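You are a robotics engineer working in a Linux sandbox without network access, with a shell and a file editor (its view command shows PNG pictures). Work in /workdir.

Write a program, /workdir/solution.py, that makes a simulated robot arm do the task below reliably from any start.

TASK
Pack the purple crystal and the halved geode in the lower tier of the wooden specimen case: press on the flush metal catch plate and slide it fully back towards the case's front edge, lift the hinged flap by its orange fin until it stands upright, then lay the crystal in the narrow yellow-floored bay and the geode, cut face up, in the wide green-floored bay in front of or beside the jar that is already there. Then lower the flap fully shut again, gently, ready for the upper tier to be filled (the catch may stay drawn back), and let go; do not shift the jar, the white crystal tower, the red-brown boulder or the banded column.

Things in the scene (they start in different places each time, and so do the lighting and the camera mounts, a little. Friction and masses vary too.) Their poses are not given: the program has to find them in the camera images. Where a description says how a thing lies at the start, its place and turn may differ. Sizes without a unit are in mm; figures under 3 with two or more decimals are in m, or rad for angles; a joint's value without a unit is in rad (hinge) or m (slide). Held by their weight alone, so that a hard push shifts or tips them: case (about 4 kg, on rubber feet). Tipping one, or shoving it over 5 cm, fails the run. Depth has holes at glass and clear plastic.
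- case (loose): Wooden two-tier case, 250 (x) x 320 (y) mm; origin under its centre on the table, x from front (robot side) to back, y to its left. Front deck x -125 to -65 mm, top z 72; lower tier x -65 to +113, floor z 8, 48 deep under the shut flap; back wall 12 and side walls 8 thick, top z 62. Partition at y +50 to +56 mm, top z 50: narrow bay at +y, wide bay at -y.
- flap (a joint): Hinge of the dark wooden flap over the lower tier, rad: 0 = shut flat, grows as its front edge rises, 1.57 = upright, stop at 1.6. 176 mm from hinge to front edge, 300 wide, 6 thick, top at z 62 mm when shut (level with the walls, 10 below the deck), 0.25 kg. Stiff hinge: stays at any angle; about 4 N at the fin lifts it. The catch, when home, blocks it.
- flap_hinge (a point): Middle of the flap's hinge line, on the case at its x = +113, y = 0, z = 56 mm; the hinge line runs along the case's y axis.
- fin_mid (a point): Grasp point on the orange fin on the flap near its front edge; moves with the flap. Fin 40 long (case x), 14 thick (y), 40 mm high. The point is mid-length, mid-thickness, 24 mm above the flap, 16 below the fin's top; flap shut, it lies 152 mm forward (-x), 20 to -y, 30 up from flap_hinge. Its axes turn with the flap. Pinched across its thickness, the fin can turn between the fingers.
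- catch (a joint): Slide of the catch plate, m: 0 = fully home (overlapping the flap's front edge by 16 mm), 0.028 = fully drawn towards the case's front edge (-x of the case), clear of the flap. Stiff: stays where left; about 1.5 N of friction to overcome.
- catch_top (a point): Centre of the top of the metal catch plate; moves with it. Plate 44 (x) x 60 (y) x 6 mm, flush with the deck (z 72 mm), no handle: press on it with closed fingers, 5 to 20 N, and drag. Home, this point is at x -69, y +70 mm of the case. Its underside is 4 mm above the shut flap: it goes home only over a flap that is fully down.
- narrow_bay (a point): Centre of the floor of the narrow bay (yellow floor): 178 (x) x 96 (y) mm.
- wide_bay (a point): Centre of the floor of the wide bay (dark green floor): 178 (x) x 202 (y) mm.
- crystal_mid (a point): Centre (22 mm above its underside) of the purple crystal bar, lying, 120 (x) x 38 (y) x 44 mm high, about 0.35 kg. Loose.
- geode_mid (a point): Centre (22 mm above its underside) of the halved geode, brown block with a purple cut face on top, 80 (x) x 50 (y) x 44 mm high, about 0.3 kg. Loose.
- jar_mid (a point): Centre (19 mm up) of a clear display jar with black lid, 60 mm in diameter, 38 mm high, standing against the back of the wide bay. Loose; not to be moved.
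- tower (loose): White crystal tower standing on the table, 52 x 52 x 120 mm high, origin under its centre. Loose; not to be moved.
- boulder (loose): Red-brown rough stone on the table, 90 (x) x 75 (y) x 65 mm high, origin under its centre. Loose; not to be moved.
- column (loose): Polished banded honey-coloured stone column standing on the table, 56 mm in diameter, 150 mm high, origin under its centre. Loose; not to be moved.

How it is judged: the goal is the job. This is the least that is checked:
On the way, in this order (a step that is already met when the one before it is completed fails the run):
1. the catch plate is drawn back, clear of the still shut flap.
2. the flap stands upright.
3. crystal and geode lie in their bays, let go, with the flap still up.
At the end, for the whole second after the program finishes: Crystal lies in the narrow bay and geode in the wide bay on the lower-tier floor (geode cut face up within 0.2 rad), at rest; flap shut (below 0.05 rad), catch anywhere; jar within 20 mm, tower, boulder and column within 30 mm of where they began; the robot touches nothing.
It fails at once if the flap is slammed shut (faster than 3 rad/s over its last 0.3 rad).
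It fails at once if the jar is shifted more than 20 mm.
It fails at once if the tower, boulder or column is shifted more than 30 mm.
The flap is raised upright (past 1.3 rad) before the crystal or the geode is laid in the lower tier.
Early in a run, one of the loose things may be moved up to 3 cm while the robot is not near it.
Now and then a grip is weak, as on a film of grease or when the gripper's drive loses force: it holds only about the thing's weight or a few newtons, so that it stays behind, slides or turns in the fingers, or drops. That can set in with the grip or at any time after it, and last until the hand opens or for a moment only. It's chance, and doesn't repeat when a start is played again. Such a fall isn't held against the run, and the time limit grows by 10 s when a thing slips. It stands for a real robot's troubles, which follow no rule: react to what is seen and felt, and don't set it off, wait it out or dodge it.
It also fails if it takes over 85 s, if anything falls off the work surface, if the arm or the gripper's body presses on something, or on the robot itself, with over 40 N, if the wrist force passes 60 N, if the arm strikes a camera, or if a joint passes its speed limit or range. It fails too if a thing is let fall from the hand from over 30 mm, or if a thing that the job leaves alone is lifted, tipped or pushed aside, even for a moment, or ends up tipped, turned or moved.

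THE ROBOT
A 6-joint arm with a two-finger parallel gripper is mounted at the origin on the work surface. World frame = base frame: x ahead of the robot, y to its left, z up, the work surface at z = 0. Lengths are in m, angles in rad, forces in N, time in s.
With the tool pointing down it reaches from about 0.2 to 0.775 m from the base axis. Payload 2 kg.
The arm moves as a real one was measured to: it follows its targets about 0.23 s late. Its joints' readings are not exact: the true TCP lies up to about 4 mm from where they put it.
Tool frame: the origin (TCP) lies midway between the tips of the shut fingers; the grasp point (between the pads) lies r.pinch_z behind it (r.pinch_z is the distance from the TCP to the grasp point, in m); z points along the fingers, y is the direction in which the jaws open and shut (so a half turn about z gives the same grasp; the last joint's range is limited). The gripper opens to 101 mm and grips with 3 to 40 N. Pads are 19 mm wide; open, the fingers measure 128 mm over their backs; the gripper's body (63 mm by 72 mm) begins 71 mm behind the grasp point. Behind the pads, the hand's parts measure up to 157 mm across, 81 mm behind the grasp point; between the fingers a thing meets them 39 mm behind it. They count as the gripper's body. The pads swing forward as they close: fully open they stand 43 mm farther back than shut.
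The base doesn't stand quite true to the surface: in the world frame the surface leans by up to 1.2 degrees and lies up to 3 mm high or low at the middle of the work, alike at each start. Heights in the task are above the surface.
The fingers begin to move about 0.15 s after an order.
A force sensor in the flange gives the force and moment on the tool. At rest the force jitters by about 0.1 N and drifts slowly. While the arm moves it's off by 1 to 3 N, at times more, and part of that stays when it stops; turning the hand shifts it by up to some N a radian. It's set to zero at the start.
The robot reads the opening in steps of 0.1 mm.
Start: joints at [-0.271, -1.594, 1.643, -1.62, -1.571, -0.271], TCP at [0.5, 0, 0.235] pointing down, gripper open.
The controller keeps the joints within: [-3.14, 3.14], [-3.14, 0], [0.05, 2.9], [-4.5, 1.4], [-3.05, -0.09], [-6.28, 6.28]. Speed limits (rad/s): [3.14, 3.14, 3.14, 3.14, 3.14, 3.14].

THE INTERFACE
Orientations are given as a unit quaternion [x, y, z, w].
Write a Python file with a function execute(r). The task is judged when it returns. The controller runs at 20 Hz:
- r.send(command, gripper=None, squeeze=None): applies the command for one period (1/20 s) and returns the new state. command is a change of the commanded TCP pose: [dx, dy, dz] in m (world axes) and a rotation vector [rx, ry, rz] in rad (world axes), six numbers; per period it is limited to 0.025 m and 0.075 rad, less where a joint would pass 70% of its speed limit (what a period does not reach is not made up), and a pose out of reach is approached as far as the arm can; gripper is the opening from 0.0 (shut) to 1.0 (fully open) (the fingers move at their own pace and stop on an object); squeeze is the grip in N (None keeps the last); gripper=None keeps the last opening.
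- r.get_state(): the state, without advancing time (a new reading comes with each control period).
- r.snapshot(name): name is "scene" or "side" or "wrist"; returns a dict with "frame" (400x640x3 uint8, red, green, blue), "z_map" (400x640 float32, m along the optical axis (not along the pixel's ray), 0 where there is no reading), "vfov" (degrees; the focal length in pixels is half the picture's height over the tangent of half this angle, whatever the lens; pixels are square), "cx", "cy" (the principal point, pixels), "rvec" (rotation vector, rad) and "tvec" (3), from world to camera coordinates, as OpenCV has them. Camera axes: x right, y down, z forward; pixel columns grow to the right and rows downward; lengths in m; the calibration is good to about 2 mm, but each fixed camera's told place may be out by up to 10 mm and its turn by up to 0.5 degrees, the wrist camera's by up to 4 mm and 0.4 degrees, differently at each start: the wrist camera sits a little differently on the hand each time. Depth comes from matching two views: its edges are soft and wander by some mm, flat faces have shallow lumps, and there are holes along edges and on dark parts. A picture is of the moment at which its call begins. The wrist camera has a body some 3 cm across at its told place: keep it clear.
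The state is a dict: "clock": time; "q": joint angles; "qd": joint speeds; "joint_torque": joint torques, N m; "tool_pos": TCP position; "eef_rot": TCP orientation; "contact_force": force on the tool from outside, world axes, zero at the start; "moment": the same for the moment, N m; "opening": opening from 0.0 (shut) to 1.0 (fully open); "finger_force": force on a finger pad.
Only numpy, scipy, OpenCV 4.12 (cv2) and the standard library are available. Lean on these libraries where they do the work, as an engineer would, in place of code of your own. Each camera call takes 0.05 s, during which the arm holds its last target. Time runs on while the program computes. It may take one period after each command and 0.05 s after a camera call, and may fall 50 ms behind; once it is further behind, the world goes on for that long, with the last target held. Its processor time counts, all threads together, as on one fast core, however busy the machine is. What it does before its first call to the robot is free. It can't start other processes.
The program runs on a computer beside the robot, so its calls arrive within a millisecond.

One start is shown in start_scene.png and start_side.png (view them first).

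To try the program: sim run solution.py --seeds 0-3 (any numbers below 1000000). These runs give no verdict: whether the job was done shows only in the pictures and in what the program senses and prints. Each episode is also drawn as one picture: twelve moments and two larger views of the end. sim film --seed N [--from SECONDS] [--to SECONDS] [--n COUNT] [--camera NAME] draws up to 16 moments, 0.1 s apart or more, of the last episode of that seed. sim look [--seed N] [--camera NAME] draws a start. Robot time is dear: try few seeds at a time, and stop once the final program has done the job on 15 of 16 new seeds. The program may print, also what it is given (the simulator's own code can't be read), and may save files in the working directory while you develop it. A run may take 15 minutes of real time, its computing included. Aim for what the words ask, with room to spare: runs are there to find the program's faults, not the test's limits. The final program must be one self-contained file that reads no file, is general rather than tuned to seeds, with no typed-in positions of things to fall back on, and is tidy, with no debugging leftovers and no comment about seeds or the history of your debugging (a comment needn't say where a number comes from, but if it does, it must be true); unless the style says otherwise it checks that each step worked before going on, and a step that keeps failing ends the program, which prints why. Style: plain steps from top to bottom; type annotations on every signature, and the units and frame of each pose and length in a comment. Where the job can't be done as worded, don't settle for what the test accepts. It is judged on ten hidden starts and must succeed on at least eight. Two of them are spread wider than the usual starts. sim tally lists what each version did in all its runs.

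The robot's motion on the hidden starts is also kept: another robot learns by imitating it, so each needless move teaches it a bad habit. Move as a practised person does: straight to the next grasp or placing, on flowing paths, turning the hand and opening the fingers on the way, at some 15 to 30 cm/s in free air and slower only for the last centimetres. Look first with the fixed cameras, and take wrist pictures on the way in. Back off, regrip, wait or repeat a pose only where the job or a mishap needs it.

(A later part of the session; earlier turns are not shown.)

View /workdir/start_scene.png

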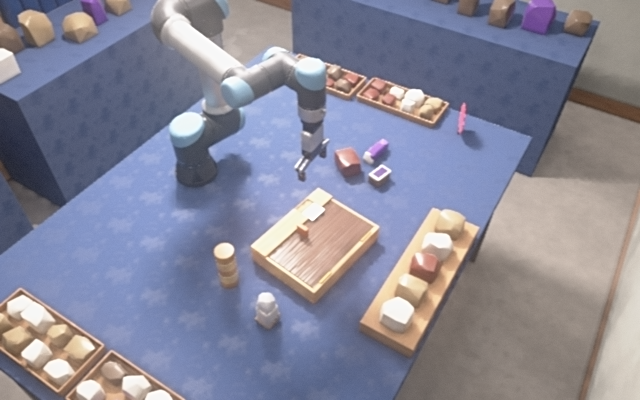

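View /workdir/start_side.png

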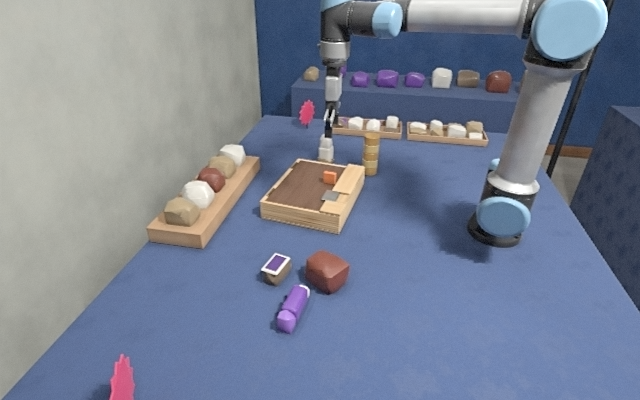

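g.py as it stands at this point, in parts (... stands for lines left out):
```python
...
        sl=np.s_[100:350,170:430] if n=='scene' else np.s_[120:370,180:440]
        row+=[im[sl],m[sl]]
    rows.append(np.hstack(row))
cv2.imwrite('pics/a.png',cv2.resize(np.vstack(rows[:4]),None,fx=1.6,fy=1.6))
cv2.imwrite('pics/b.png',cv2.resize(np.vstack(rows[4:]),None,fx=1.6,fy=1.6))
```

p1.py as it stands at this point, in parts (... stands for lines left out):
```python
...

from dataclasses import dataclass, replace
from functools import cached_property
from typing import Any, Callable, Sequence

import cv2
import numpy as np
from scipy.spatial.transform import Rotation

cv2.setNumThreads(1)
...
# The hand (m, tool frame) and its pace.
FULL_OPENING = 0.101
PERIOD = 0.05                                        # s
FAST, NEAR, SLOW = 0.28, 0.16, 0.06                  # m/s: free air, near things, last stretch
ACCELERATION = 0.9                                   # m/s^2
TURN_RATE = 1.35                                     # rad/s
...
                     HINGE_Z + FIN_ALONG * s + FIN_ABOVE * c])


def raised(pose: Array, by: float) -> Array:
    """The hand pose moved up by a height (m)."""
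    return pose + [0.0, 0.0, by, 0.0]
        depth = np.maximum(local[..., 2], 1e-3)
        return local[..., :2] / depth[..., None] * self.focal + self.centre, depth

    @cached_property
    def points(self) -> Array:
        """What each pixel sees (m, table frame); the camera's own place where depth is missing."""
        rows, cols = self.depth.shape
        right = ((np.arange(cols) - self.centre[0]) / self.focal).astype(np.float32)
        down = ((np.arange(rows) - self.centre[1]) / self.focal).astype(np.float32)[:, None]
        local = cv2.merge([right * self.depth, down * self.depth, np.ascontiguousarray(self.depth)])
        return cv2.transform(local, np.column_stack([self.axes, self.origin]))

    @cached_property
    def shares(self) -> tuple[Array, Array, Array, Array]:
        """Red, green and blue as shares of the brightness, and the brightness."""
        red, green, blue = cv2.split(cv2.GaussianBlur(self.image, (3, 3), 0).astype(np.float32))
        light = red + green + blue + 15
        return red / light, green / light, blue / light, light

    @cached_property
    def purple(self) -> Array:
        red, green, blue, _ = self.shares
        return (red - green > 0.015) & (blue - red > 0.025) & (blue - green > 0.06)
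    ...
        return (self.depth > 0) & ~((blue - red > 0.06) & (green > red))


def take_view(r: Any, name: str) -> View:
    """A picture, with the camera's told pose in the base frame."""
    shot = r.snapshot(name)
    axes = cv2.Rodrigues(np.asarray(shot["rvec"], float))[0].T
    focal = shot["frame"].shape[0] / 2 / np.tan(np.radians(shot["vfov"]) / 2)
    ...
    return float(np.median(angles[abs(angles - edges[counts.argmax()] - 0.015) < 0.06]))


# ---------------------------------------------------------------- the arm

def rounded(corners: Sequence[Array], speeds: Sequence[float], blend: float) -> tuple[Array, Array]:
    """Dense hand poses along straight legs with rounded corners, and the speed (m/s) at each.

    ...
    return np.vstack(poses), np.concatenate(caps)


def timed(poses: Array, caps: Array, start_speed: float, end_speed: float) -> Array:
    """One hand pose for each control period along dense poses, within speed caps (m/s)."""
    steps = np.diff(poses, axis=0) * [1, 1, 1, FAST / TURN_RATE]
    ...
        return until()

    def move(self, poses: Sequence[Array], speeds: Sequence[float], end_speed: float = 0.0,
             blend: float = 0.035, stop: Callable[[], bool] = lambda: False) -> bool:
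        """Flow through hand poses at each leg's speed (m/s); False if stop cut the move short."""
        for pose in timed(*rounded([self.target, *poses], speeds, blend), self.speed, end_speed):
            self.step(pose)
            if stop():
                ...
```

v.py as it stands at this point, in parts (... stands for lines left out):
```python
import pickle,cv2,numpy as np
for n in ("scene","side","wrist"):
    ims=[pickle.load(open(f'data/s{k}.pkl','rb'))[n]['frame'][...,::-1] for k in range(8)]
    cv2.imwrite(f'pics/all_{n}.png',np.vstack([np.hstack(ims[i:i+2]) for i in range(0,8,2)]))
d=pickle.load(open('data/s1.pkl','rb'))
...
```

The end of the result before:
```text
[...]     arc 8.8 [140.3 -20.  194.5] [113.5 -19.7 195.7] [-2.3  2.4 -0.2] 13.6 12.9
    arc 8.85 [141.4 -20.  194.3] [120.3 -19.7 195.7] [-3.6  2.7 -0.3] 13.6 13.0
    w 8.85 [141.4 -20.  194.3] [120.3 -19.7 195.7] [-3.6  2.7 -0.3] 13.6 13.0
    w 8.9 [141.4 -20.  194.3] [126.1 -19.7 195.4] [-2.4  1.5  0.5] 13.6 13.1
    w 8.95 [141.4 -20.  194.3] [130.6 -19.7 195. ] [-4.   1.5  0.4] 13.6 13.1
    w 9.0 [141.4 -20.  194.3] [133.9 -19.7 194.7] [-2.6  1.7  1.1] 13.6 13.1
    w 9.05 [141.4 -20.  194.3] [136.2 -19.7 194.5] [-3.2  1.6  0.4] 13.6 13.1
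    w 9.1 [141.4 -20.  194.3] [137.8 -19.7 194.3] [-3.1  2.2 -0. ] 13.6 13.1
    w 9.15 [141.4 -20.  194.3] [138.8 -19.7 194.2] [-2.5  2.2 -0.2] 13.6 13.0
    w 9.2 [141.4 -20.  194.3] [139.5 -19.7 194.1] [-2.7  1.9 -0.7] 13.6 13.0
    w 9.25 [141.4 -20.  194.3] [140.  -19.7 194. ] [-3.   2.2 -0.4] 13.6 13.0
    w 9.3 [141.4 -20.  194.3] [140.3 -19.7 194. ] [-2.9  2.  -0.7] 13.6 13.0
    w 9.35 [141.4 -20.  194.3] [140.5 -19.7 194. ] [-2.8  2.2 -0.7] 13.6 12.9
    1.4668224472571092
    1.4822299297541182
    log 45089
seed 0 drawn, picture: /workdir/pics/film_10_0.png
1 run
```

```bash
cd /workdir; cat > sh.py <<'E'
import pickle,cv2,numpy as np,sys
L,S=pickle.load(open(f'logs/{sys.argv[1]}.pkl','rb'))
ims=[]
for i,(n,st,x) in enumerate(S):
    if len(sys.argv)>2 and n not in sys.argv[2]: continue
    im=x['frame'][...,::-1].copy();cv2.putText(im,f"{i} {n} {st['clock']:.1f}",(5,20),0,.6,(0,255,0),2);ims.append(im)
while len(ims)%3: ims.append(ims[0]*0)
im=np.vstack([np.hstack(ims[i:i+3]) for i in range(0,len(ims),3)])
cv2.imwrite('pics/a.png',im)
E
python3 sh.py 45089
```

View /workdir/pics/a.png

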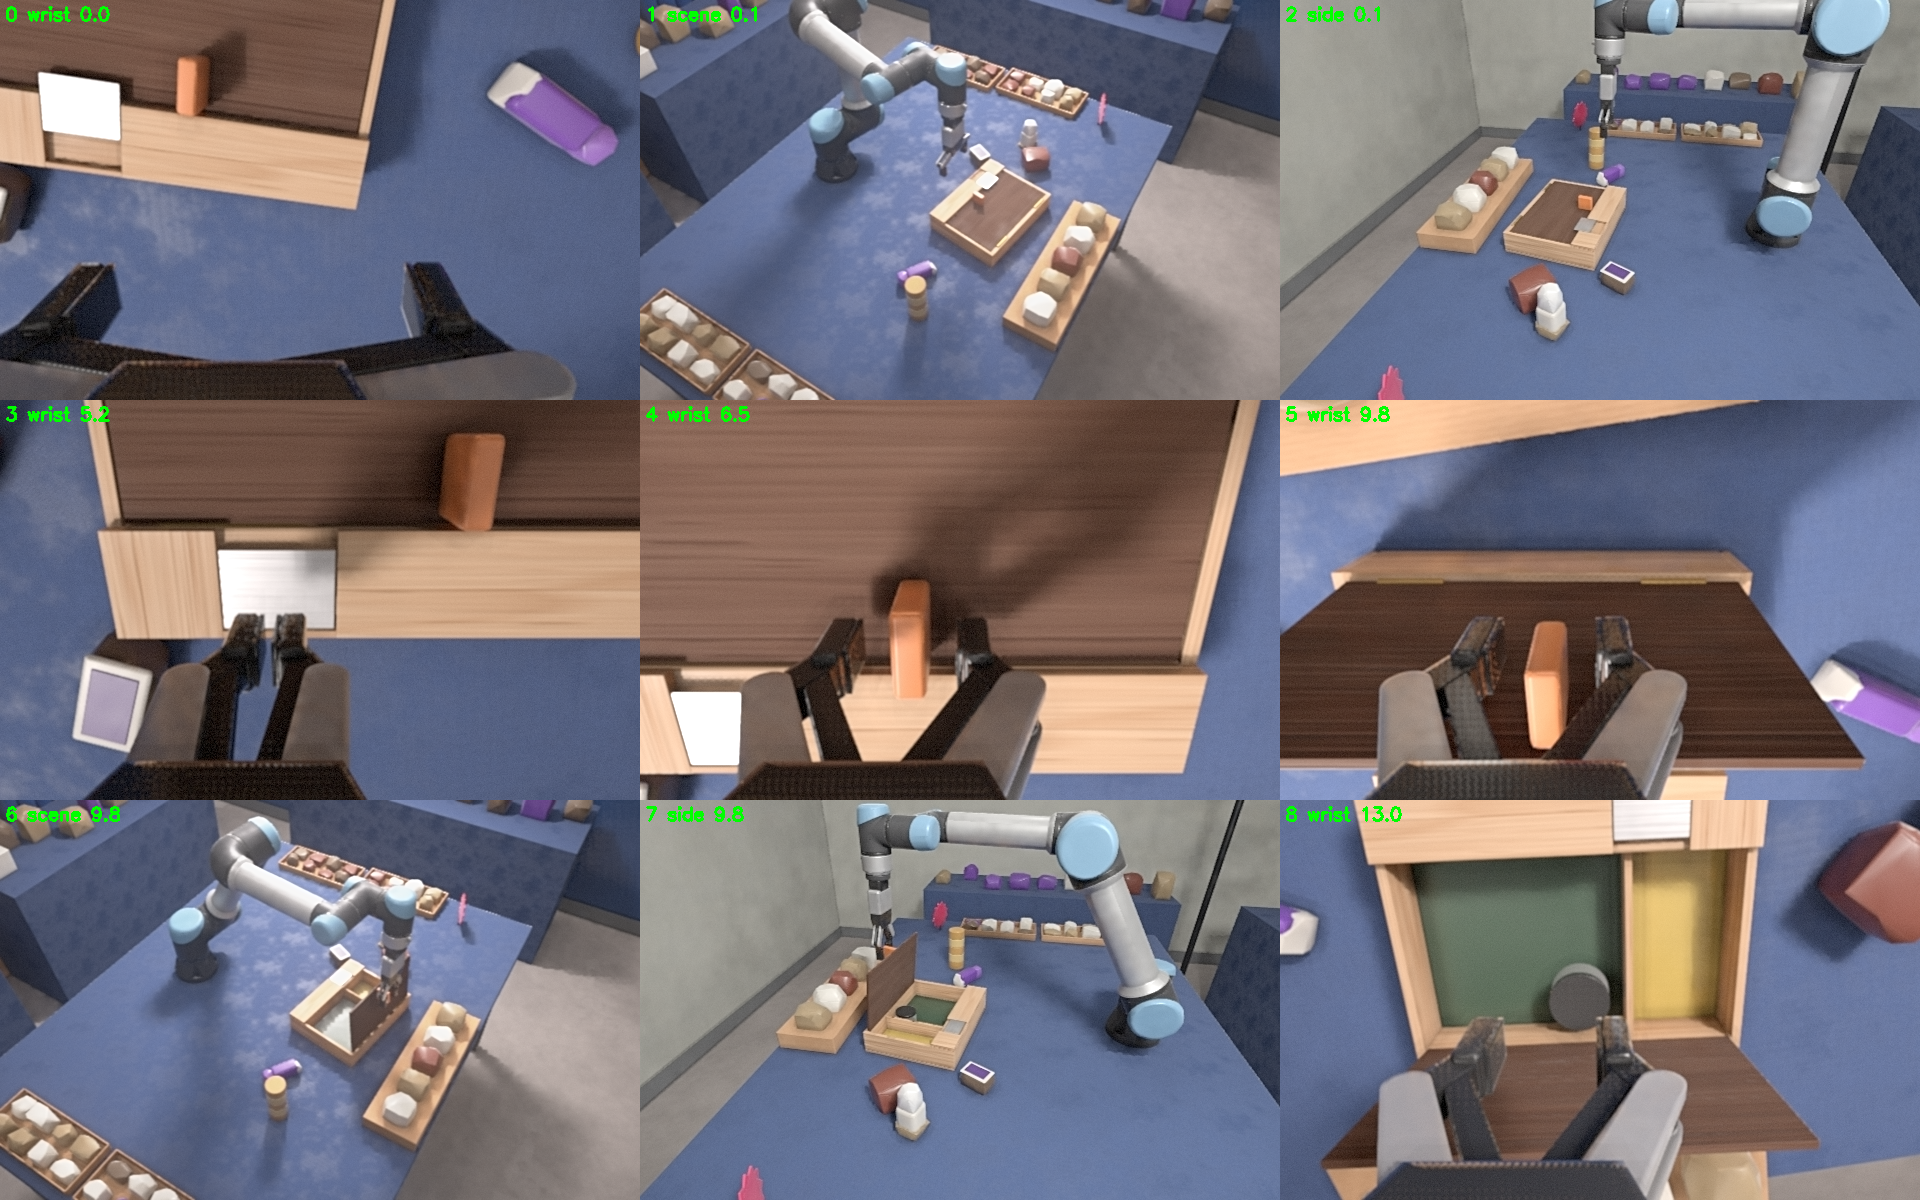

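```bash
cd /workdir; python3 - <<'E'
s=open('p1.py').read()
a=s.index('def rounded(');b=s.index('def timed(')
s=s[:a]+'''def rounded(corners: Sequence[Array], speeds: Sequence[float]) -> tuple[Array, Array]:
    """Dense hand poses along straight legs with rounded corners, and each one's speed (m/s)."""
    legs = np.linalg.norm(np.diff(corners, axis=0) * [1, 1, 1, FAST / TURN_RATE], axis=1) + 1e-6
    marks = np.concatenate([[0], np.cumsum(legs)])
    along = np.linspace(0, marks[-1], int(marks[-1] / 0.003) + 4)
    poses = np.column_stack([np.interp(along, marks, column) for column in np.transpose(corners)])
    padded = np.pad(poses, ((20, 20), (0, 0)), "reflect", reflect_type="odd")
    leg = np.clip(np.searchsorted(marks, along) - 1, 0, len(legs) - 1)
    return gaussian_filter1d(padded, 5, axis=0)[20:-20], np.asarray(speeds)[leg]


'''+s[b:]
s=s.replace("from scipy.spatial.transform","from scipy.ndimage import gaussian_filter1d\nfrom scipy.spatial import ConvexHull\nfrom scipy.spatial.transform")
s=s.replace("             blend: float = 0.035, stop:","             stop:").replace("speeds, blend)","speeds)")
s=s.replace('''FAST, NEAR, SLOW = 0.28, 0.16, 0.06                  # m/s: free air, near things, last stretch''','''FAST, NEAR, SLOW = 0.28, 0.17, 0.10                  # m/s: free air, near things, last stretch''')
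s=s.replace('''TRIES = 4

''','''MARGIN = 0.028                                       # m kept from things in passing
TRIES = 4


@dataclass(frozen=True)
class Thing:
    """Something to pack."""
    name: str
    size: tuple[float, float, float]      # m: length, width, height
    bay: tuple[float, float]              # m, case frame: y limits of its bay
    spot: tuple[float, float]             # m, case frame: where its centre is to lie


CRYSTAL = Thing("crystal", (0.120, 0.038, 0.044), (0.056, 0.152), (0.016, 0.102))
GEODE = Thing("geode", (0.080, 0.050, 0.044), (-0.152, 0.050), (-0.009, -0.051))

''')
s=s.replace('''def raised(''','''def case_height(local: Array, rim: float) -> Array:
    """Height (m) of the open case under points (m, case frame), its parts widened by rim (m)."""
    x, y = local[..., 0], local[..., 1]
    inside = (abs(x) <= CASE_HALF[0] + rim) & (abs(y) <= CASE_HALF[1] + rim)
    return inside * np.select(
        [x >= HINGE_X - 0.004 - rim, x <= DECK_BACK + rim, abs(y) >= 0.152 - rim, abs(y - 0.053) <= 0.003 + rim],
        [HINGE_Z + FLAP_LENGTH, DECK_TOP, WALL_TOP, 0.050], FLOOR)


def raised(''')
s=s.replace('''

def take_view(''','''
    @cached_property
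    def firm(self) -> Array:
        """Solid pixels away from the smeared depth along outlines."""
        spread = cv2.morphologyEx(cv2.medianBlur(np.ascontiguousarray(self.depth), 3),
                                  cv2.MORPH_GRADIENT, np.ones((3, 3)))
        return self.solid & (spread < 9 * self.depth / self.focal)


def take_view(''')
s=s.replace('''# ---------------------------------------------------------------- the arm
''','''def catch_travel(view: View, case: Frame) -> float:
    """How far (m) the catch is drawn back, from its rear edge in a wrist view."""
    small = view.halved()
    x, y, z = case.from_table(small.points[small.depth > 0]).T
    deck = z[(abs(x + 0.085) < 0.015) & (abs(abs(y - CATCH_Y) - 0.05) < 0.012) & (abs(z - DECK_TOP) < 0.008)]
    if len(deck) < 20:
        return 0.0
    plate = x[(abs(x - CATCH_X) < 0.03) & (abs(y - CATCH_Y) < 0.02) & (abs(z - np.median(deck)) < 0.003)]
    return CATCH_X + CATCH_HALF_LENGTH - np.percentile(plate, 98) if len(plate) > 20 else 0.0


@dataclass(frozen=True)
class Sighting:
    """Where a thing lies."""
    frame: Frame            # under its centre, x along its length
    top: float              # m above the table
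    tilt: float = 0.0       # rad, of its upper side
    face_up: bool = True    # False if the geode shows its brown rind on top


def off_hand(view: View, hand: Array) -> Array:
    """Firm pixels that show neither the arm nor the hand (at a hand pose)."""
    points = view.points
    x, y, z = np.moveaxis(Frame(*hand[[0, 1, 3]]).from_table(points).astype(np.float32), -1, 0)
    own = (abs(x) < 0.04) & (abs(y) < 0.09) & (z > hand[2] - 0.01)
    radius = np.hypot(points[..., 0], points[..., 1])
    return view.firm & ~own & (z > 0.018) & (z < 0.18) & (radius > 0.23) & (radius < 0.9)


def purple_patches(view: View) -> list[tuple[Thing, Sighting, float]]:
    """Purple patches low over the table: which thing, roughly where, and the area (m^2).

    The geode's face is told from the crystal by the pale rim around it.
    """
    mask = cv2.morphologyEx(view.purple.astype(np.uint8), cv2.MORPH_OPEN, np.ones((3, 3)))
    count, labels, boxes, _ = cv2.connectedComponentsWithStats(mask)
    patches = []
    for label in range(1, count):
        left, upper, width, height, pixels = boxes[label]
        box = np.s_[max(upper - 4, 0):upper + height + 4, max(left - 4, 0):left + width + 4]
        patch = labels[box] == label
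        points = view.points[box][patch & (view.depth[box] > 0)]
        if len(points) < 15:
            continue
        middle = np.median(points, axis=0)
        if not (0.015 < middle[2] < 0.14 and 0.2 < np.hypot(*middle[:2]) < 0.85 and middle[0] > -0.1):
            continue
        rays = points - view.origin
        flat = view.origin + rays * (middle[2] - view.origin[2]) / rays[:, 2:]
        spreads, axes = np.linalg.eigh(np.cov(flat[:, :2].T))
        area = 12 * np.sqrt(abs(spreads.prod()))
        if area < 4e-4:
            continue
        red, _, blue, light = (share[box] for share in view.shares)
        ring = (cv2.dilate(patch.astype(np.uint8), np.ones((5, 5))) > 0) & ~patch
        pale = (blue - red < 0.07) & (light > np.median(light[patch]))
        thing = GEODE if area < 0.003 and pale[ring].mean() > 0.55 else CRYSTAL
        frame = Frame(*flat[:, :2].mean(axis=0), np.arctan2(axes[1, 1], axes[0, 1]))
        patches.append((thing, Sighting(frame, float(np.percentile(points[:, 2], 90))), area))
    return patches


def measure(view: View, hand: Array, case: Frame, thing: Thing, guess: Frame) -> Sighting | None:
    """A thing's exact place in a wrist view taken at a hand pose; None if it isn't near the guess."""
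    small = view.halved()
    usable = off_hand(small, hand)
    points = small.points[usable]
    red, _, blue, _ = small.shares
    blueness = (blue - red)[usable]
    loose = points[:, 2] > case_height(case.from_table(points), 0.005) + 0.008
    points, blueness = points[loose], blueness[loose]
    patches = [(area, seen.frame) for kind, seen, area in purple_patches(small)
               if kind is thing and np.hypot(seen.frame.x - guess.x, seen.frame.y - guess.y) < 0.12]
    seed = max(patches, key=lambda patch: patch[0])[1] if patches else guess
    distance = np.hypot(points[:, 0] - seed.x, points[:, 1] - seed.y)
    core = points[distance < (0.02 if patches else 0.035), 2]
    if len(core) < 20:
        return None
    top = float(np.percentile(core, 85))
    upper = (abs(points[:, 2] - top) < 0.014) & (distance < thing.size[0] / 2 + 0.04)
    points, blueness = points[upper], blueness[upper]
    frame, score = best_rectangle(points, np.array([seed.x, seed.y]), 0.1, 0.004, thing.size[:2],
                                  np.arange(0, np.pi, 0.13))
    own = (abs(frame.from_table(points)[:, :2]) < np.array(thing.size[:2]) / 2 + 0.009).all(axis=1)
    if score < 0.35 or own.sum() < 50:
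        return None
    points, blueness = points[own], blueness[own]
    (x, y), sides, degrees = cv2.minAreaRect(points[:, :2].astype(np.float32) * 1000)
    frame = Frame(x / 1000, y / 1000, np.radians(degrees + 90 * (sides[1] > sides[0])))
    local = frame.from_table(points)
    middle = (abs(local[:, :2]) < 0.3 * np.array(thing.size[:2])).all(axis=1)
    if middle.sum() < 20:
        return None
    slope = np.linalg.lstsq(np.column_stack([local[middle, :2], np.ones(middle.sum())]),
                            local[middle, 2], rcond=None)[0]
    tilt = np.hypot(*slope[:2]) if thing is GEODE else abs(slope[0])
    return Sighting(frame, top, float(tilt), bool(np.median(blueness[middle]) > -0.02))


def sag_in_hand(view: View, hand: Array, thing: Thing) -> float | None:
    """How far (m) below the TCP of a hand pose a held thing reaches; None if it isn't seen."""
    small = view.halved()
    x, y, z = Frame(*hand[[0, 1, 3]]).from_table(small.points[small.firm]).T
    z = z - hand[2]
    ridge = (abs(y) < 0.006) & (abs(x - 0.008) < 0.02) & (abs(z - 0.015) < 0.04)
    if ridge.sum() < 20:
        return None
    slope, top = np.polyfit(x[ridge], z[ridge], 1)
    pitch = np.arctan(abs(slope))
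    return float(thing.size[2] * np.cos(pitch) + thing.size[0] / 2 * np.sin(pitch) - top)


# ---------------------------------------------------------------- keeping clear
# Obstacles are upright pins: rows of x, y and top (m, table frame).

def pins(points: Array, cell: float) -> Array:
    """The highest of the points (m, table frame) in each cell (m) of a grid."""
    points = points[np.argsort(-points[:, 2])]
    cells = np.floor(points[:, :2] / cell).astype(int) @ [1, 100000]
    return points[np.unique(cells, return_index=True)[1]].astype(float)


def case_pins(case: Frame) -> Array:
    """The case with its flap upright, and the strip of the wide bay in which the jar stands."""
    half_x, half_y = CASE_HALF
    flap_top = HINGE_Z + FLAP_LENGTH
    rows = [(-half_x, half_y, DECK_TOP), (-0.095, half_y, DECK_TOP), (DECK_BACK, half_y, DECK_TOP),
            (half_x, half_y, WALL_TOP), (HINGE_X - 0.003, FLAP_HALF_WIDTH, flap_top),
            (HINGE_X + 0.008, FLAP_HALF_WIDTH, flap_top)]
    local = [(x, y, top) for x, half, top in rows for y in np.linspace(-half, half, 27)]
    for x in np.linspace(-half_x, half_x, 26):
        local += [(x, y, DECK_TOP if x < DECK_BACK else WALL_TOP) for y in (-half_y, -0.152, 0.152, half_y)]
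        local += [(x, y, 0.050) for y in (0.050, 0.056)]
    local += [(HINGE_X + x, FIN_Y, flap_top) for x in (0.02, 0.033, 0.046)]
    local += [(0.055, y, 0.046) for y in np.linspace(-0.14, 0.04, 13)]
    return case.to_table(np.array(local))


def beside_case(points: Array, case: Frame, rim: float) -> Array:
    """The points (m, table frame) that are more than rim (m) from the case and its raised fin."""
    local = case.from_table(points)
    return points[(abs(local[:, :2]) > np.array(CASE_HALF) + rim).any(axis=1)]


def apart_from(points: Array, thing: Thing, seen: Sighting, rim: float) -> Array:
    """The points (m, table frame) that are more than rim (m) from a thing."""
    outside = (abs(seen.frame.from_table(points)[:, :2]) > np.array(thing.size[:2]) / 2 + rim).any(axis=1)
    return points[outside | (points[:, 2] > seen.top + 0.015)]


def hand_boxes(opening: float) -> list[list[float]]:
    """The hand at an opening (m) as upright boxes.

    Each is centre x, y, half sizes x, y and underside height, in m from the TCP along the
    axes of the hand pose (x towards the camera, z up).
    """
    tips = pad_setback(opening)
    return [[0.0, 0.0, 0.010, opening / 2 + 0.014, tips],           # pads
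            [0.0, 0.0, 0.010, opening / 2 + 0.018, tips + 0.030],   # finger roots
            [0.0, 0.0, 0.015, opening / 2 + 0.028, tips + 0.043],   # knuckles
            [0.0, 0.0, 0.040, 0.040, 0.086],                        # body
            [0.060, -0.021, 0.040, 0.018, 0.155]]                   # wrist camera


def gaps(poses: Array, boxes: Sequence[Sequence[float]], obstacles: Array) -> tuple[Array, Array]:
    """Level and upright gaps (m), indexed by hand pose, box and pin."""
    boxes = np.array(boxes, np.float32)[None, :, :, None]
    poses = poses.astype(np.float32)[:, :, None, None]
    obstacles = obstacles.astype(np.float32)
    dx, dy = obstacles[:, 0] - poses[:, 0], obstacles[:, 1] - poses[:, 1]
    c, s = np.cos(poses[:, 3]), np.sin(poses[:, 3])
    level = np.maximum(abs(c * dx + s * dy - boxes[:, :, 0]) - boxes[:, :, 2],
                       abs(c * dy - s * dx - boxes[:, :, 1]) - boxes[:, :, 3])
    return level, poses[:, 2] + boxes[:, :, 4] - obstacles[:, 2]


def clearance(pose: Array, boxes: Sequence[Sequence[float]], obstacles: Array) -> float:
    """The least gap (m) between the boxes at a hand pose and the obstacles."""
    return float(np.maximum(*gaps(pose[None], boxes, obstacles)).min(initial=1.0))


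def route(start: Array, goal: Array, boxes: Sequence[Sequence[float]], obstacles: Array,
          case: Frame) -> list[Array]:
    """Hand poses of an arch from over start to over goal that clears the obstacles.

    It may bow towards the case's front, where that is shorter than climbing over the flap.
    """
    t = np.linspace(0, 1, 21)
    line = start + (goal - start) * t[:, None]
    low, high = line[:, :2].min(axis=0) - 0.22, line[:, :2].max(axis=0) + 0.15
    obstacles = obstacles[((obstacles[:, :2] > low) & (obstacles[:, :2] < high)).all(axis=1)]
    floor = 0.04 - min(box[4] for box in boxes)
    arches = []
    for bow in (0.0, 0.05, 0.1):
        path = line.copy()
        path[:, :3] -= np.outer(4 * t * (1 - t), turn(case.yaw)[:, 0] * bow)
        path[:, 2] = 0.0
        level, upright = gaps(path, boxes, obstacles)
        need = np.where(level < MARGIN, MARGIN - upright, floor).max(axis=(1, 2), initial=floor)
        need[[0, -1]] = np.maximum(need[[0, -1]], [start[2], goal[2]])
        outline = np.vstack([np.column_stack([t, need]), [[0, -1], [1, -1]]])
        crest = np.sort([i for i in ConvexHull(outline).vertices if i < len(t)])
        path[:, 2] = np.interp(t, t[crest], need[crest])
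        length = np.linalg.norm(np.diff(np.vstack([start, path, goal])[:, :3], axis=0), axis=1).sum()
        arches.append((length, list(path)))
    return min(arches, key=lambda arch: arch[0])[1]


# ---------------------------------------------------------------- the arm
''')
s+='''
    def release(self, opening: float) -> None:
        """Order the fingers to an opening (m) and wait until they have let go."""
        held = self.opening()
        self.jaws = opening
        self.wait(0.6, lambda: self.opening() > min(held + 0.004, opening - 0.001))

    def touch_down(self, speed: float, depth: float, force: float) -> float | None:
        """Creep down (m/s) by at most depth (m) until something pushes back with a force (N).

        Gives the vertical force (N) read before the touch, or None if nothing was met.
        """
        readings = [self.force()[2]]
        for _ in range(int(depth / speed / PERIOD)):
            self.step(raised(self.target, -speed * PERIOD))
            free = float(np.median(readings[-6:]))
            if self.force()[2] - free > force:
                self.step(np.array([*self.target[:2], self.pose()[2] - 0.0003, self.target[3]]))
                return free
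            readings.append(self.force()[2])
        return None


# ---------------------------------------------------------------- what is known of the scene

class Scene:
    """The case, the things to pack and the obstacles, as last seen (table frame)."""

    def __init__(self, arm: Arm) -> None:
        self.arm = arm
        told = {name: take_view(arm.r, name) for name in ("scene", "side")}
        self.corrections = {name: levelling(view) for name, view in told.items()}
        views = {name: view.moved(*self.corrections[name]) for name, view in told.items()}
        rough = rough_case(list(views.values()))
        fits = {name: fit_case(view, rough) or rough for name, view in views.items()}
        self.case = fit_case(arm.first_view, fits["side"]) or fits["side"]
        # Shift each fixed camera so that it sees the case where the wrist camera does.
        for name, fit in fits.items():
            rotation, shift = self.corrections[name]
            self.corrections[name] = rotation, shift + [self.case.x - fit.x, self.case.y - fit.y, 0.0]
        self.things: dict[Thing, Sighting] = {}
        self.clutter = np.zeros((0, 3))         # pins of all that stands beside the case
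        self.note_things([view.moved(*self.corrections[name]) for name, view in told.items()])

    def note_things(self, views: Sequence[View]) -> None:
        """Note the crystal and the geode where the views show them."""
        patches = [patch for view in views for patch in purple_patches(view)]
        for thing, seen, _ in sorted(patches, key=lambda patch: patch[2]):
            self.things[thing] = seen

    def recheck_case(self, views: Sequence[View], tolerance: float) -> None:
        """Follow the case if every view finds it moved by more than a tolerance (m)."""
        fits = [fit_case(view, self.case) for view in views]
        if all(fit and np.hypot(fit.x - self.case.x, fit.y - self.case.y) > tolerance for fit in fits):
            self.case = Frame(*np.mean([(fit.x, fit.y, fit.yaw) for fit in fits], axis=0))

    def survey(self) -> None:
        """Look again with the fixed cameras."""
        hand = self.arm.pose()
        views = [take_view(self.arm.r, name).moved(*fix) for name, fix in self.corrections.items()]
        self.recheck_case(views, 0.008)
        self.note_things(views)
        points = np.vstack([small.points[off_hand(small, hand)] for small in map(View.halved, views)])
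        # These cameras round off the tops of narrow things.
        self.clutter = pins(beside_case(points, self.case, 0.025), 0.012) * [1.0, 1.0, 1.1]

    def obstacles(self) -> Array:
        return np.vstack([self.clutter, case_pins(self.case)])


# ---------------------------------------------------------------- the steps

FIN_OPENING = 0.042     # m between the pads on the way to the fin


def fin_pose(scene: Scene, angle: float) -> Array:
    """Hand pose that pinches the fin with the flap at an angle (rad)."""
    drop = scene.arm.r.pinch_z + pad_setback(FIN_THICKNESS)
    return raised(scene.case.pose(fin_point(angle), scene.arm.target[3]), -drop)


def draw_catch(arm: Arm, scene: Scene) -> None:
    """Press on the catch with shut fingers and drag it to the front; ends on the way to the fin."""
    press, travel = 11.0, 0.0       # N, m
    for _ in range(TRIES):
        arm.jaws = 0.0
        spot = [CATCH_X - travel, CATCH_Y, DECK_TOP]
        arm.move([raised(scene.case.pose(spot, arm.target[3]), 0.06)], [FAST], end_speed=NEAR)
        scene.recheck_case([arm.look()], 0.005)
        plate = scene.case.pose(spot, arm.target[3])
        arm.move([raised(plate, 0.03), raised(plate, 0.004)], [NEAR, SLOW])
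        arm.wait(1.0, lambda: arm.opening() < 0.002 and arm.pose()[2] < plate[2] + 0.008)
        free = arm.touch_down(0.011, 0.013, 3.0)
        if free is not None:
            start, forward = arm.target.copy(), -turn(scene.case.yaw)[:, 0]
            stroke = CATCH_TRAVEL - travel + 0.004
            for tick in range(1, 21):
                pose = arm.target.copy()
                pose[:2] = start[:2] + forward[:2] * stroke * np.clip((tick - 1) / 13, 0, 1)
                pose[2] += 1.3e-5 * np.clip(arm.force()[2] - free - press, -12, 12)
                arm.step(pose)
                if (arm.pose() - start)[:3] @ forward > stroke - 0.003:
                    break
        arm.jaws = FIN_OPENING
        lifted = raised(arm.target, 0.05)
        arm.move([raised(arm.target, 0.04), lifted + 0.35 * (raised(fin_pose(scene, 0), 0.05) - lifted)],
                 [NEAR, NEAR], end_speed=NEAR)
        view = arm.look()
        scene.recheck_case([view], 0.005)
        travel = max(catch_travel(view, scene.case), 0.0)
        print(f"catch drawn back {travel * 1000:.0f} mm")
        if travel > CATCH_TRAVEL - 0.004:
            return
    raise Failed("the catch does not slide back")


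def follow_arc(arm: Arm, scene: Scene, start: float, end: float, end_speed: float = 0.0,
               stop: Callable[[], bool] = lambda: False) -> bool:
    """Move along the fin's arc between two flap angles (rad); False if stop cut it short."""
    poses = [fin_pose(scene, angle) for angle in np.linspace(start, end, int(abs(end - start) / 0.06) + 2)[1:]]
    return arm.move(poses, [NEAR] * len(poses), end_speed, stop)


def arc_angle(scene: Scene, hand: Array) -> float:
    """The flap angle (rad) at which the fin would be between the pads at a hand pose."""
    x, _, z = scene.case.from_table(hand[:3]) - [HINGE_X, 0, HINGE_Z - scene.arm.r.pinch_z - pad_setback(FIN_THICKNESS)]
    return float(np.arctan2(z, -x) - np.arctan2(FIN_ABOVE, FIN_ALONG))


def swing_flap(arm: Arm, scene: Scene, angle: float, goal: float) -> float:
    """Swing the flap from an angle to a goal (rad) and let go; the angle that it is left at.

    The open fingers start astride the fin.
    """
    def lost() -> bool:
        return arm.opening() < FIN_THICKNESS / 2

    for _ in range(TRIES):
        arm.settle(0.008)
        arm.grip(25.0)
        sense = np.sign(goal - angle)
        holding, lag = not lost(), 0.0
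        if holding and abs(goal - angle) > 0.5:
            # The fin creeps as it turns between the pads: see by how much, and make up for it.
            angle, start = goal - 0.25 * sense, angle
            holding = follow_arc(arm, scene, start, angle, NEAR, lost)
            if holding:
                seen = flap_angle(arm.look(), scene.case)
                lag = 0.0 if seen is None else arc_angle(scene, arm.pose()) - seen
                holding = abs(lag) < 0.2
                print("lag", lag)
        if holding:
            short = 0.02 if goal == 0 else 0.0
            holding = follow_arc(arm, scene, angle, goal + lag + short, stop=lost)
            arm.settle(0.005)
        if holding and goal == 0:
            print(arm.touch_down(0.015, 0.012, 4.0))
        arm.release(FIN_OPENING)
        seen = flap_angle(arm.look(), scene.case)
        if seen is None:
            raise Failed("the flap is not in view")
        angle = seen
        print(f"flap at {angle:.2f} rad")
        if abs(angle - goal) < (0.025 if goal == 0 else 0.07):
            return angle
        arm.wait(0.5, lambda: arm.opening() > FIN_OPENING - 0.01)
        follow_arc(arm, scene, arc_angle(scene, arm.target), angle)
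    raise Failed(f"the flap stays at {angle:.2f} rad")


def open_flap(arm: Arm, scene: Scene) -> float:
    """Raise the flap by its fin; the angle (rad) that it is left at."""
    fin = fin_pose(scene, 0.0)
    arm.move([raised(fin, 0.05), fin], [NEAR, SLOW])
    return swing_flap(arm, scene, 0.0, UPRIGHT)


def over_bay(scene: Scene, thing: Thing, near_yaw: float) -> Array:
    """Hand pose (at height 0) over a thing's spot; for the crystal, with the camera away from the flap."""
    pose = scene.case.pose([*thing.spot, 0.0], near_yaw)
    if thing is CRYSTAL:
        pose[3] = nearest_yaw(scene.case.yaw + np.pi, near_yaw, 2 * np.pi)
    return pose


def pick_yaw(arm: Arm, scene: Scene, thing: Thing) -> float:
    """Of the hand's ways round over a thing, the yaw (rad) with least turning and a free camera."""
    seen = scene.things[thing]

    def cost(yaw: float) -> float:
        pose = np.array([seen.frame.x, seen.frame.y, seen.top - 0.04, yaw])
        room = clearance(pose, hand_boxes(0.0)[-1:], case_pins(scene.case))
        onward = over_bay(scene, thing, yaw)[3]
        return (abs(yaw - arm.target[3]) + abs(onward - yaw) + 0.05 * abs(onward)
                + 200 * max(0.04 - room, 0.0))

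    yaws = nearest_yaw(seen.frame.yaw, 0.0) + np.pi * np.arange(-2, 3)
    return float(min(yaws[abs(yaws) < 4.8], key=cost))


def choose_grasp(thing: Thing, seen: Sighting, near_yaw: float,
                 obstacles: Array) -> tuple[Array, float, float]:
    """The hand pose and opening (m) for a grasp across the thing, and the hand's clearance (m)."""
    near = obstacles[np.hypot(obstacles[:, 0] - seen.frame.x, obstacles[:, 1] - seen.frame.y) < 0.14]
    options = []
    for spare, shift, depth in product((0.026, 0.018, 0.012), (0.0, 0.008, -0.008, 0.016, -0.016), (0.030, 0.023)):
        opening = thing.size[1] + spare
        pose = seen.frame.pose([shift, 0.0, seen.top - depth - pad_setback(thing.size[1])], near_yaw)
        room = min(clearance(pose, hand_boxes(opening), near), 0.01)
        merit = room + 0.1 * spare - 0.25 * abs(shift) + 0.2 * depth
        options.append((merit, pose, opening, room))
        if len(options) == 1 and room == 0.01:
            break
    return max(options, key=lambda option: option[0])[1:]


def pick_up(arm: Arm, scene: Scene, thing: Thing) -> bool:
    """Go to a thing, find it exactly on the way down, and grip it; says whether it is held."""
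    if thing not in scene.things:
        raise Failed(f"the {thing.name} is not in view")
    rough = scene.things[thing]
    opening = thing.size[1] + 0.026
    hover = np.array([rough.frame.x, rough.frame.y, rough.top + 0.1, pick_yaw(arm, scene, thing)])
    arch = route(arm.target, raised(hover, 0.03), hand_boxes(opening), scene.obstacles(), scene.case)

    def open_when_clear() -> bool:
        if arm.pose()[2] > arch[0][2] - MARGIN or abs(arm.target - arch[0])[:2].max() > 0.03:
            arm.jaws = opening
        return False

    arm.move([*arch, hover], [NEAR] + [FAST] * len(arch), NEAR, open_when_clear)
    view, hand = arm.look(), arm.pose()
    seen = measure(view, hand, scene.case, thing, rough.frame)
    print(rough, seen)
    if seen is None:
        print(f"the {thing.name} is not where it was seen")
        return False
    scene.things[thing] = seen
    if thing is GEODE and not seen.face_up:
        raise Failed("the geode lies with its cut face turned away, and I cannot turn it over")
    small = view.halved()
    nearby = pins(beside_case(small.points[off_hand(small, hand)], scene.case, 0.012), 0.005)
    scene.clutter = np.vstack([apart_from(scene.clutter, thing, seen, 0.025), apart_from(nearby, thing, seen, 0.008)])
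    obstacles = np.vstack([apart_from(nearby, thing, seen, 0.008), case_pins(scene.case),
                           scene.clutter[scene.clutter[:, 2] > 0.09]])
    grasp, arm.jaws, room = choose_grasp(thing, seen, hover[3], obstacles)
    print(grasp, arm.jaws, room)
    scene.clutter = pins(scene.clutter, 0.012)
    if room < 0.0:
        print(f"no room for the fingers beside the {thing.name}")
        return False
    arm.move([raised(grasp, 0.065), raised(grasp, 0.025), grasp], [NEAR, NEAR, SLOW])
    arm.settle(0.008)
    width = arm.grip(22.0)
    print(f"{thing.name} gripped at {width * 1000:.0f} mm")
    return abs(width - thing.size[1]) < 0.009


def lay_in_bay(arm: Arm, scene: Scene, thing: Thing) -> bool:
    """Carry the held thing to its bay and set it down; says whether it stayed in the hand."""
    seen, width = scene.things[thing], arm.opening()
    shift = Frame(*arm.target[[0, 1, 3]]).from_table(np.array([seen.frame.x, seen.frame.y, 0.0]))[0]
    sag = arm.target[2] - (seen.top - thing.size[2])
    goal = over_bay(scene, thing, arm.target[3])
    goal[:3] -= turn(goal[3]) @ [shift, 0.0, 0.0]
    boxes = hand_boxes(width) + [[shift, 0.0, thing.size[0] / 2, thing.size[1] / 2, -sag]]
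    hover = raised(goal, DECK_TOP + sag)
    arch = route(arm.target, raised(hover, MARGIN), boxes, scene.obstacles(), scene.case)

    def lost() -> bool:
        return arm.opening() < width - 0.012

    held = arm.move([*arch, hover], [NEAR] + [FAST] * len(arch), SLOW, lost)
    if held:
        measured = sag_in_hand(arm.look(), arm.pose(), thing)
        print("sag", sag, measured)
        if measured is not None and measured > sag + 0.004:
            sag = measured
        held = arm.move([raised(goal, FLOOR + sag + 0.03), raised(goal, FLOOR + sag + 0.004)], [NEAR, SLOW], stop=lost)
    if held:
        arm.settle(0.005)
        print(arm.touch_down(0.015, 0.012 + sag - 0.01, 2.5), arm.pose()[2] - sag)
    below = Frame(*arm.pose()[[0, 1, 3]])
    scene.things[thing] = replace(seen, frame=Frame(*below.to_table([shift, 0.0, 0.0])[:2], below.yaw))
    return held


def lies_in_bay(case: Frame, thing: Thing, seen: Sighting) -> bool:
    """Whether the sighted thing lies flat on the floor of its bay."""
    x, y, _ = case.from_table(np.array([seen.frame.x, seen.frame.y, 0.0]))
    return (DECK_BACK < x < HINGE_X and thing.bay[0] < y < thing.bay[1]
            and seen.top < FLOOR + thing.size[2] + 0.005 and seen.tilt < 0.12
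            and (seen.face_up or thing is CRYSTAL))


def pack(arm: Arm, scene: Scene, thing: Thing) -> bool:
    """One try at moving a thing into its bay; says whether it lies there."""
    scene.survey()
    if not (pick_up(arm, scene, thing) and lay_in_bay(arm, scene, thing)):
        print(f"the {thing.name} is not in the hand")
        arm.release(thing.size[1] + 0.012)
        return False
    arm.release(arm.opening() + 0.012)
    arm.move([raised(arm.target, 0.08)], [NEAR], end_speed=SLOW)
    seen = measure(arm.look(), arm.pose(), scene.case, thing, scene.things[thing].frame)
    print(seen, seen and scene.case.from_table(np.array([seen.frame.x, seen.frame.y, 0.0])))
    return seen is not None and lies_in_bay(scene.case, thing, seen)


def shut_flap(arm: Arm, scene: Scene, angle: float) -> None:
    """Lower the flap from an angle (rad), let go and lift the hand away."""
    arm.jaws = FIN_OPENING
    fin = fin_pose(scene, angle)
    arch = route(arm.target, raised(fin, 0.05), hand_boxes(FIN_OPENING), scene.obstacles(), scene.case)
    arm.move([*arch, raised(fin, 0.045)], [FAST] * len(arch) + [NEAR], end_speed=SLOW)
    seen = flap_angle(arm.look(), scene.case)
    print(angle, seen)
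    angle = angle if seen is None else seen
    arm.move([raised(fin_pose(scene, angle), 0.025), fin_pose(scene, angle)], [SLOW, SLOW])
    swing_flap(arm, scene, angle, 0.0)
    arm.move([raised(arm.target, 0.08)], [NEAR])
    arm.settle(0.01)


def execute(r: Any) -> None:
    try:
        arm = Arm(r)
        scene = Scene(arm)
        draw_catch(arm, scene)
        angle = open_flap(arm, scene)
        for thing in (CRYSTAL, GEODE):
            if not any(pack(arm, scene, thing) for _ in range(TRIES)):
                raise Failed(f"the {thing.name} does not end up in its bay")
            print(f"{thing.name} lies in its bay")
        shut_flap(arm, scene, angle)
        print("done")
    except Failed as reason:
        print(f"stopped: {reason}")
'''
s=s.replace("from typing","from itertools import product\nfrom typing")
open('solution.py','w').write(s)
E
cat > t2.py <<'E'
import pickle,time,numpy as np,cv2
from solution import *
class R:
    pinch_z=.015
    def __init__(s,d): s.d=d
    def snapshot(s,n): return s.d[n]
    def get_state(s): return s.d['state']
ims=[]
for k in range(8):
    r=R(pickle.load(open(f'data/s{k}.pkl','rb')));t=time.time()
    a=Arm(r);sc=Scene(a);t1=time.time();sc.survey();t2=time.time()
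    print(k,round(t1-t,3),round(t2-t1,3),len(sc.clutter),round(catch_travel(a.first_view,sc.case),4))
    for n,f in sc.corrections.items():
        print('  ',n,[(t.name,round(s.frame.x,3).item(),round(s.frame.y,3).item(),round(s.frame.yaw%np.pi,2).item(),round(s.top,3),int(ar*1e6)) for t,s,ar in purple_patches(take_view(r,n).moved(*f))])
    for t,s in sc.things.items():
        t0=time.time();m=measure(a.first_view,a.pose(),sc.case,t,s.frame)
        if m: print('   wrist',t.name,np.round([m.frame.x,m.frame.y,m.frame.yaw%np.pi,m.top,m.tilt,time.time()-t0],3),m.face_up)
    im=np.zeros((450,700,3),np.uint8)
    for p in sc.obstacles():
        cv2.circle(im,(int((.7-p[1])*500),int((.95-p[0])*500)),2,cv2.applyColorMap(np.uint8([[min(255,p[2]/.18*255)]]),cv2.COLORMAP_TURBO)[0,0].tolist(),-1)
    for t,s in sc.things.items():
        c=s.frame.to_table(np.array([[1,1,0],[1,-1,0],[-1,-1,0],[-1,1,0]])*t.size/2)
        cv2.polylines(im,[np.int32(np.c_[(.7-c[:,1])*500,(.95-c[:,0])*500])],True,(255,255,255))
    ims.append(im)
cv2.imwrite('pics/a.png',np.vstack([np.hstack(ims[i:i+2]) for i in range(0,8,2)]))
E
python3 t2.py
```

View /workdir/pics/a.png

```text
0 0.101 0.033 1201 0.0003
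   scene [('crystal', 0.458, 0.259, 1.96, 0.04, 4350), ('geode', 0.598, -0.267, 0.32, 0.043, 954)]
   side [('crystal', 0.464, 0.259, 1.9, 0.044, 5469)]
   wrist crystal [0.472 0.237 1.974 0.044 0.002 0.012] True
1 0.1 0.045 1191 0.002
   scene [('crystal', 0.511, -0.238, 0.86, 0.044, 5314)]
   side [('crystal', 0.5, -0.236, 1.48, 0.044, 8024), ('geode', 0.422, 0.304, 2.63, 0.048, 1479)]
   wrist crystal [ 0.511 -0.236  0.993  0.044  0.027  0.014] True
2 0.103 0.047 1257 0.003
   scene [('geode', 0.46, 0.395, 0.72, 0.046, 634), ('crystal', 0.411, 0.204, 0.27, 0.047, 5811)]
   side [('crystal', 0.398, 0.219, 1.02, 0.043, 7334), ('geode', 0.46, 0.401, 0.74, 0.049, 1463)]
   wrist crystal [0.399 0.199 0.773 0.044 0.048 0.014] True
3 0.103 0.044 1232 0.0055
   scene [('geode', 0.477, 0.397, 1.54, 0.049, 644), ('crystal', 0.602, 0.376, 1.29, 0.04, 7682)]
   side [('crystal', 0.592, 0.402, 1.27, 0.044, 5337), ('geode', 0.475, 0.398, 1.43, 0.047, 1475)]
4 0.098 0.045 1155 0.0035
   scene [('crystal', 0.506, 0.394, 1.24, 0.034, 5859)]
   side [('geode', 0.567, 0.28, 0.97, 0.047, 1305), ('crystal', 0.494, 0.41, 1.16, 0.043, 5955)]
5 0.114 0.052 1199 0.0027
   scene [('crystal', 0.434, 0.208, 3.07, 0.041, 6354), ('geode', 0.558, 0.234, 1.78, 0.044, 769)]
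   side [('geode', 0.562, 0.231, 1.85, 0.05, 1409), ('crystal', 0.435, 0.229, 3.03, 0.043, 7024)]
   wrist geode [0.563 0.218 1.736 0.045 0.016 0.018] True
   wrist crystal [0.439 0.213 0.015 0.044 0.036 0.015] True
6 0.117 0.046 1183 0.0045
   scene [('crystal', 0.368, -0.396, 0.22, 0.038, 6005)]
   side [('crystal', 0.366, -0.375, 1.12, 0.04, 11409), ('geode', 0.347, 0.416, 1.25, 0.046, 1460)]
7 0.098 0.042 1132 0.0032
   scene [('crystal', 0.41, 0.425, 1.86, 0.036, 6079), ('geode', 0.534, 0.397, 2.09, 0.048, 812)]
   side [('geode', 0.53, 0.393, 2.16, 0.047, 1454), ('crystal', 0.404, 0.423, 1.74, 0.044, 4397)]
```

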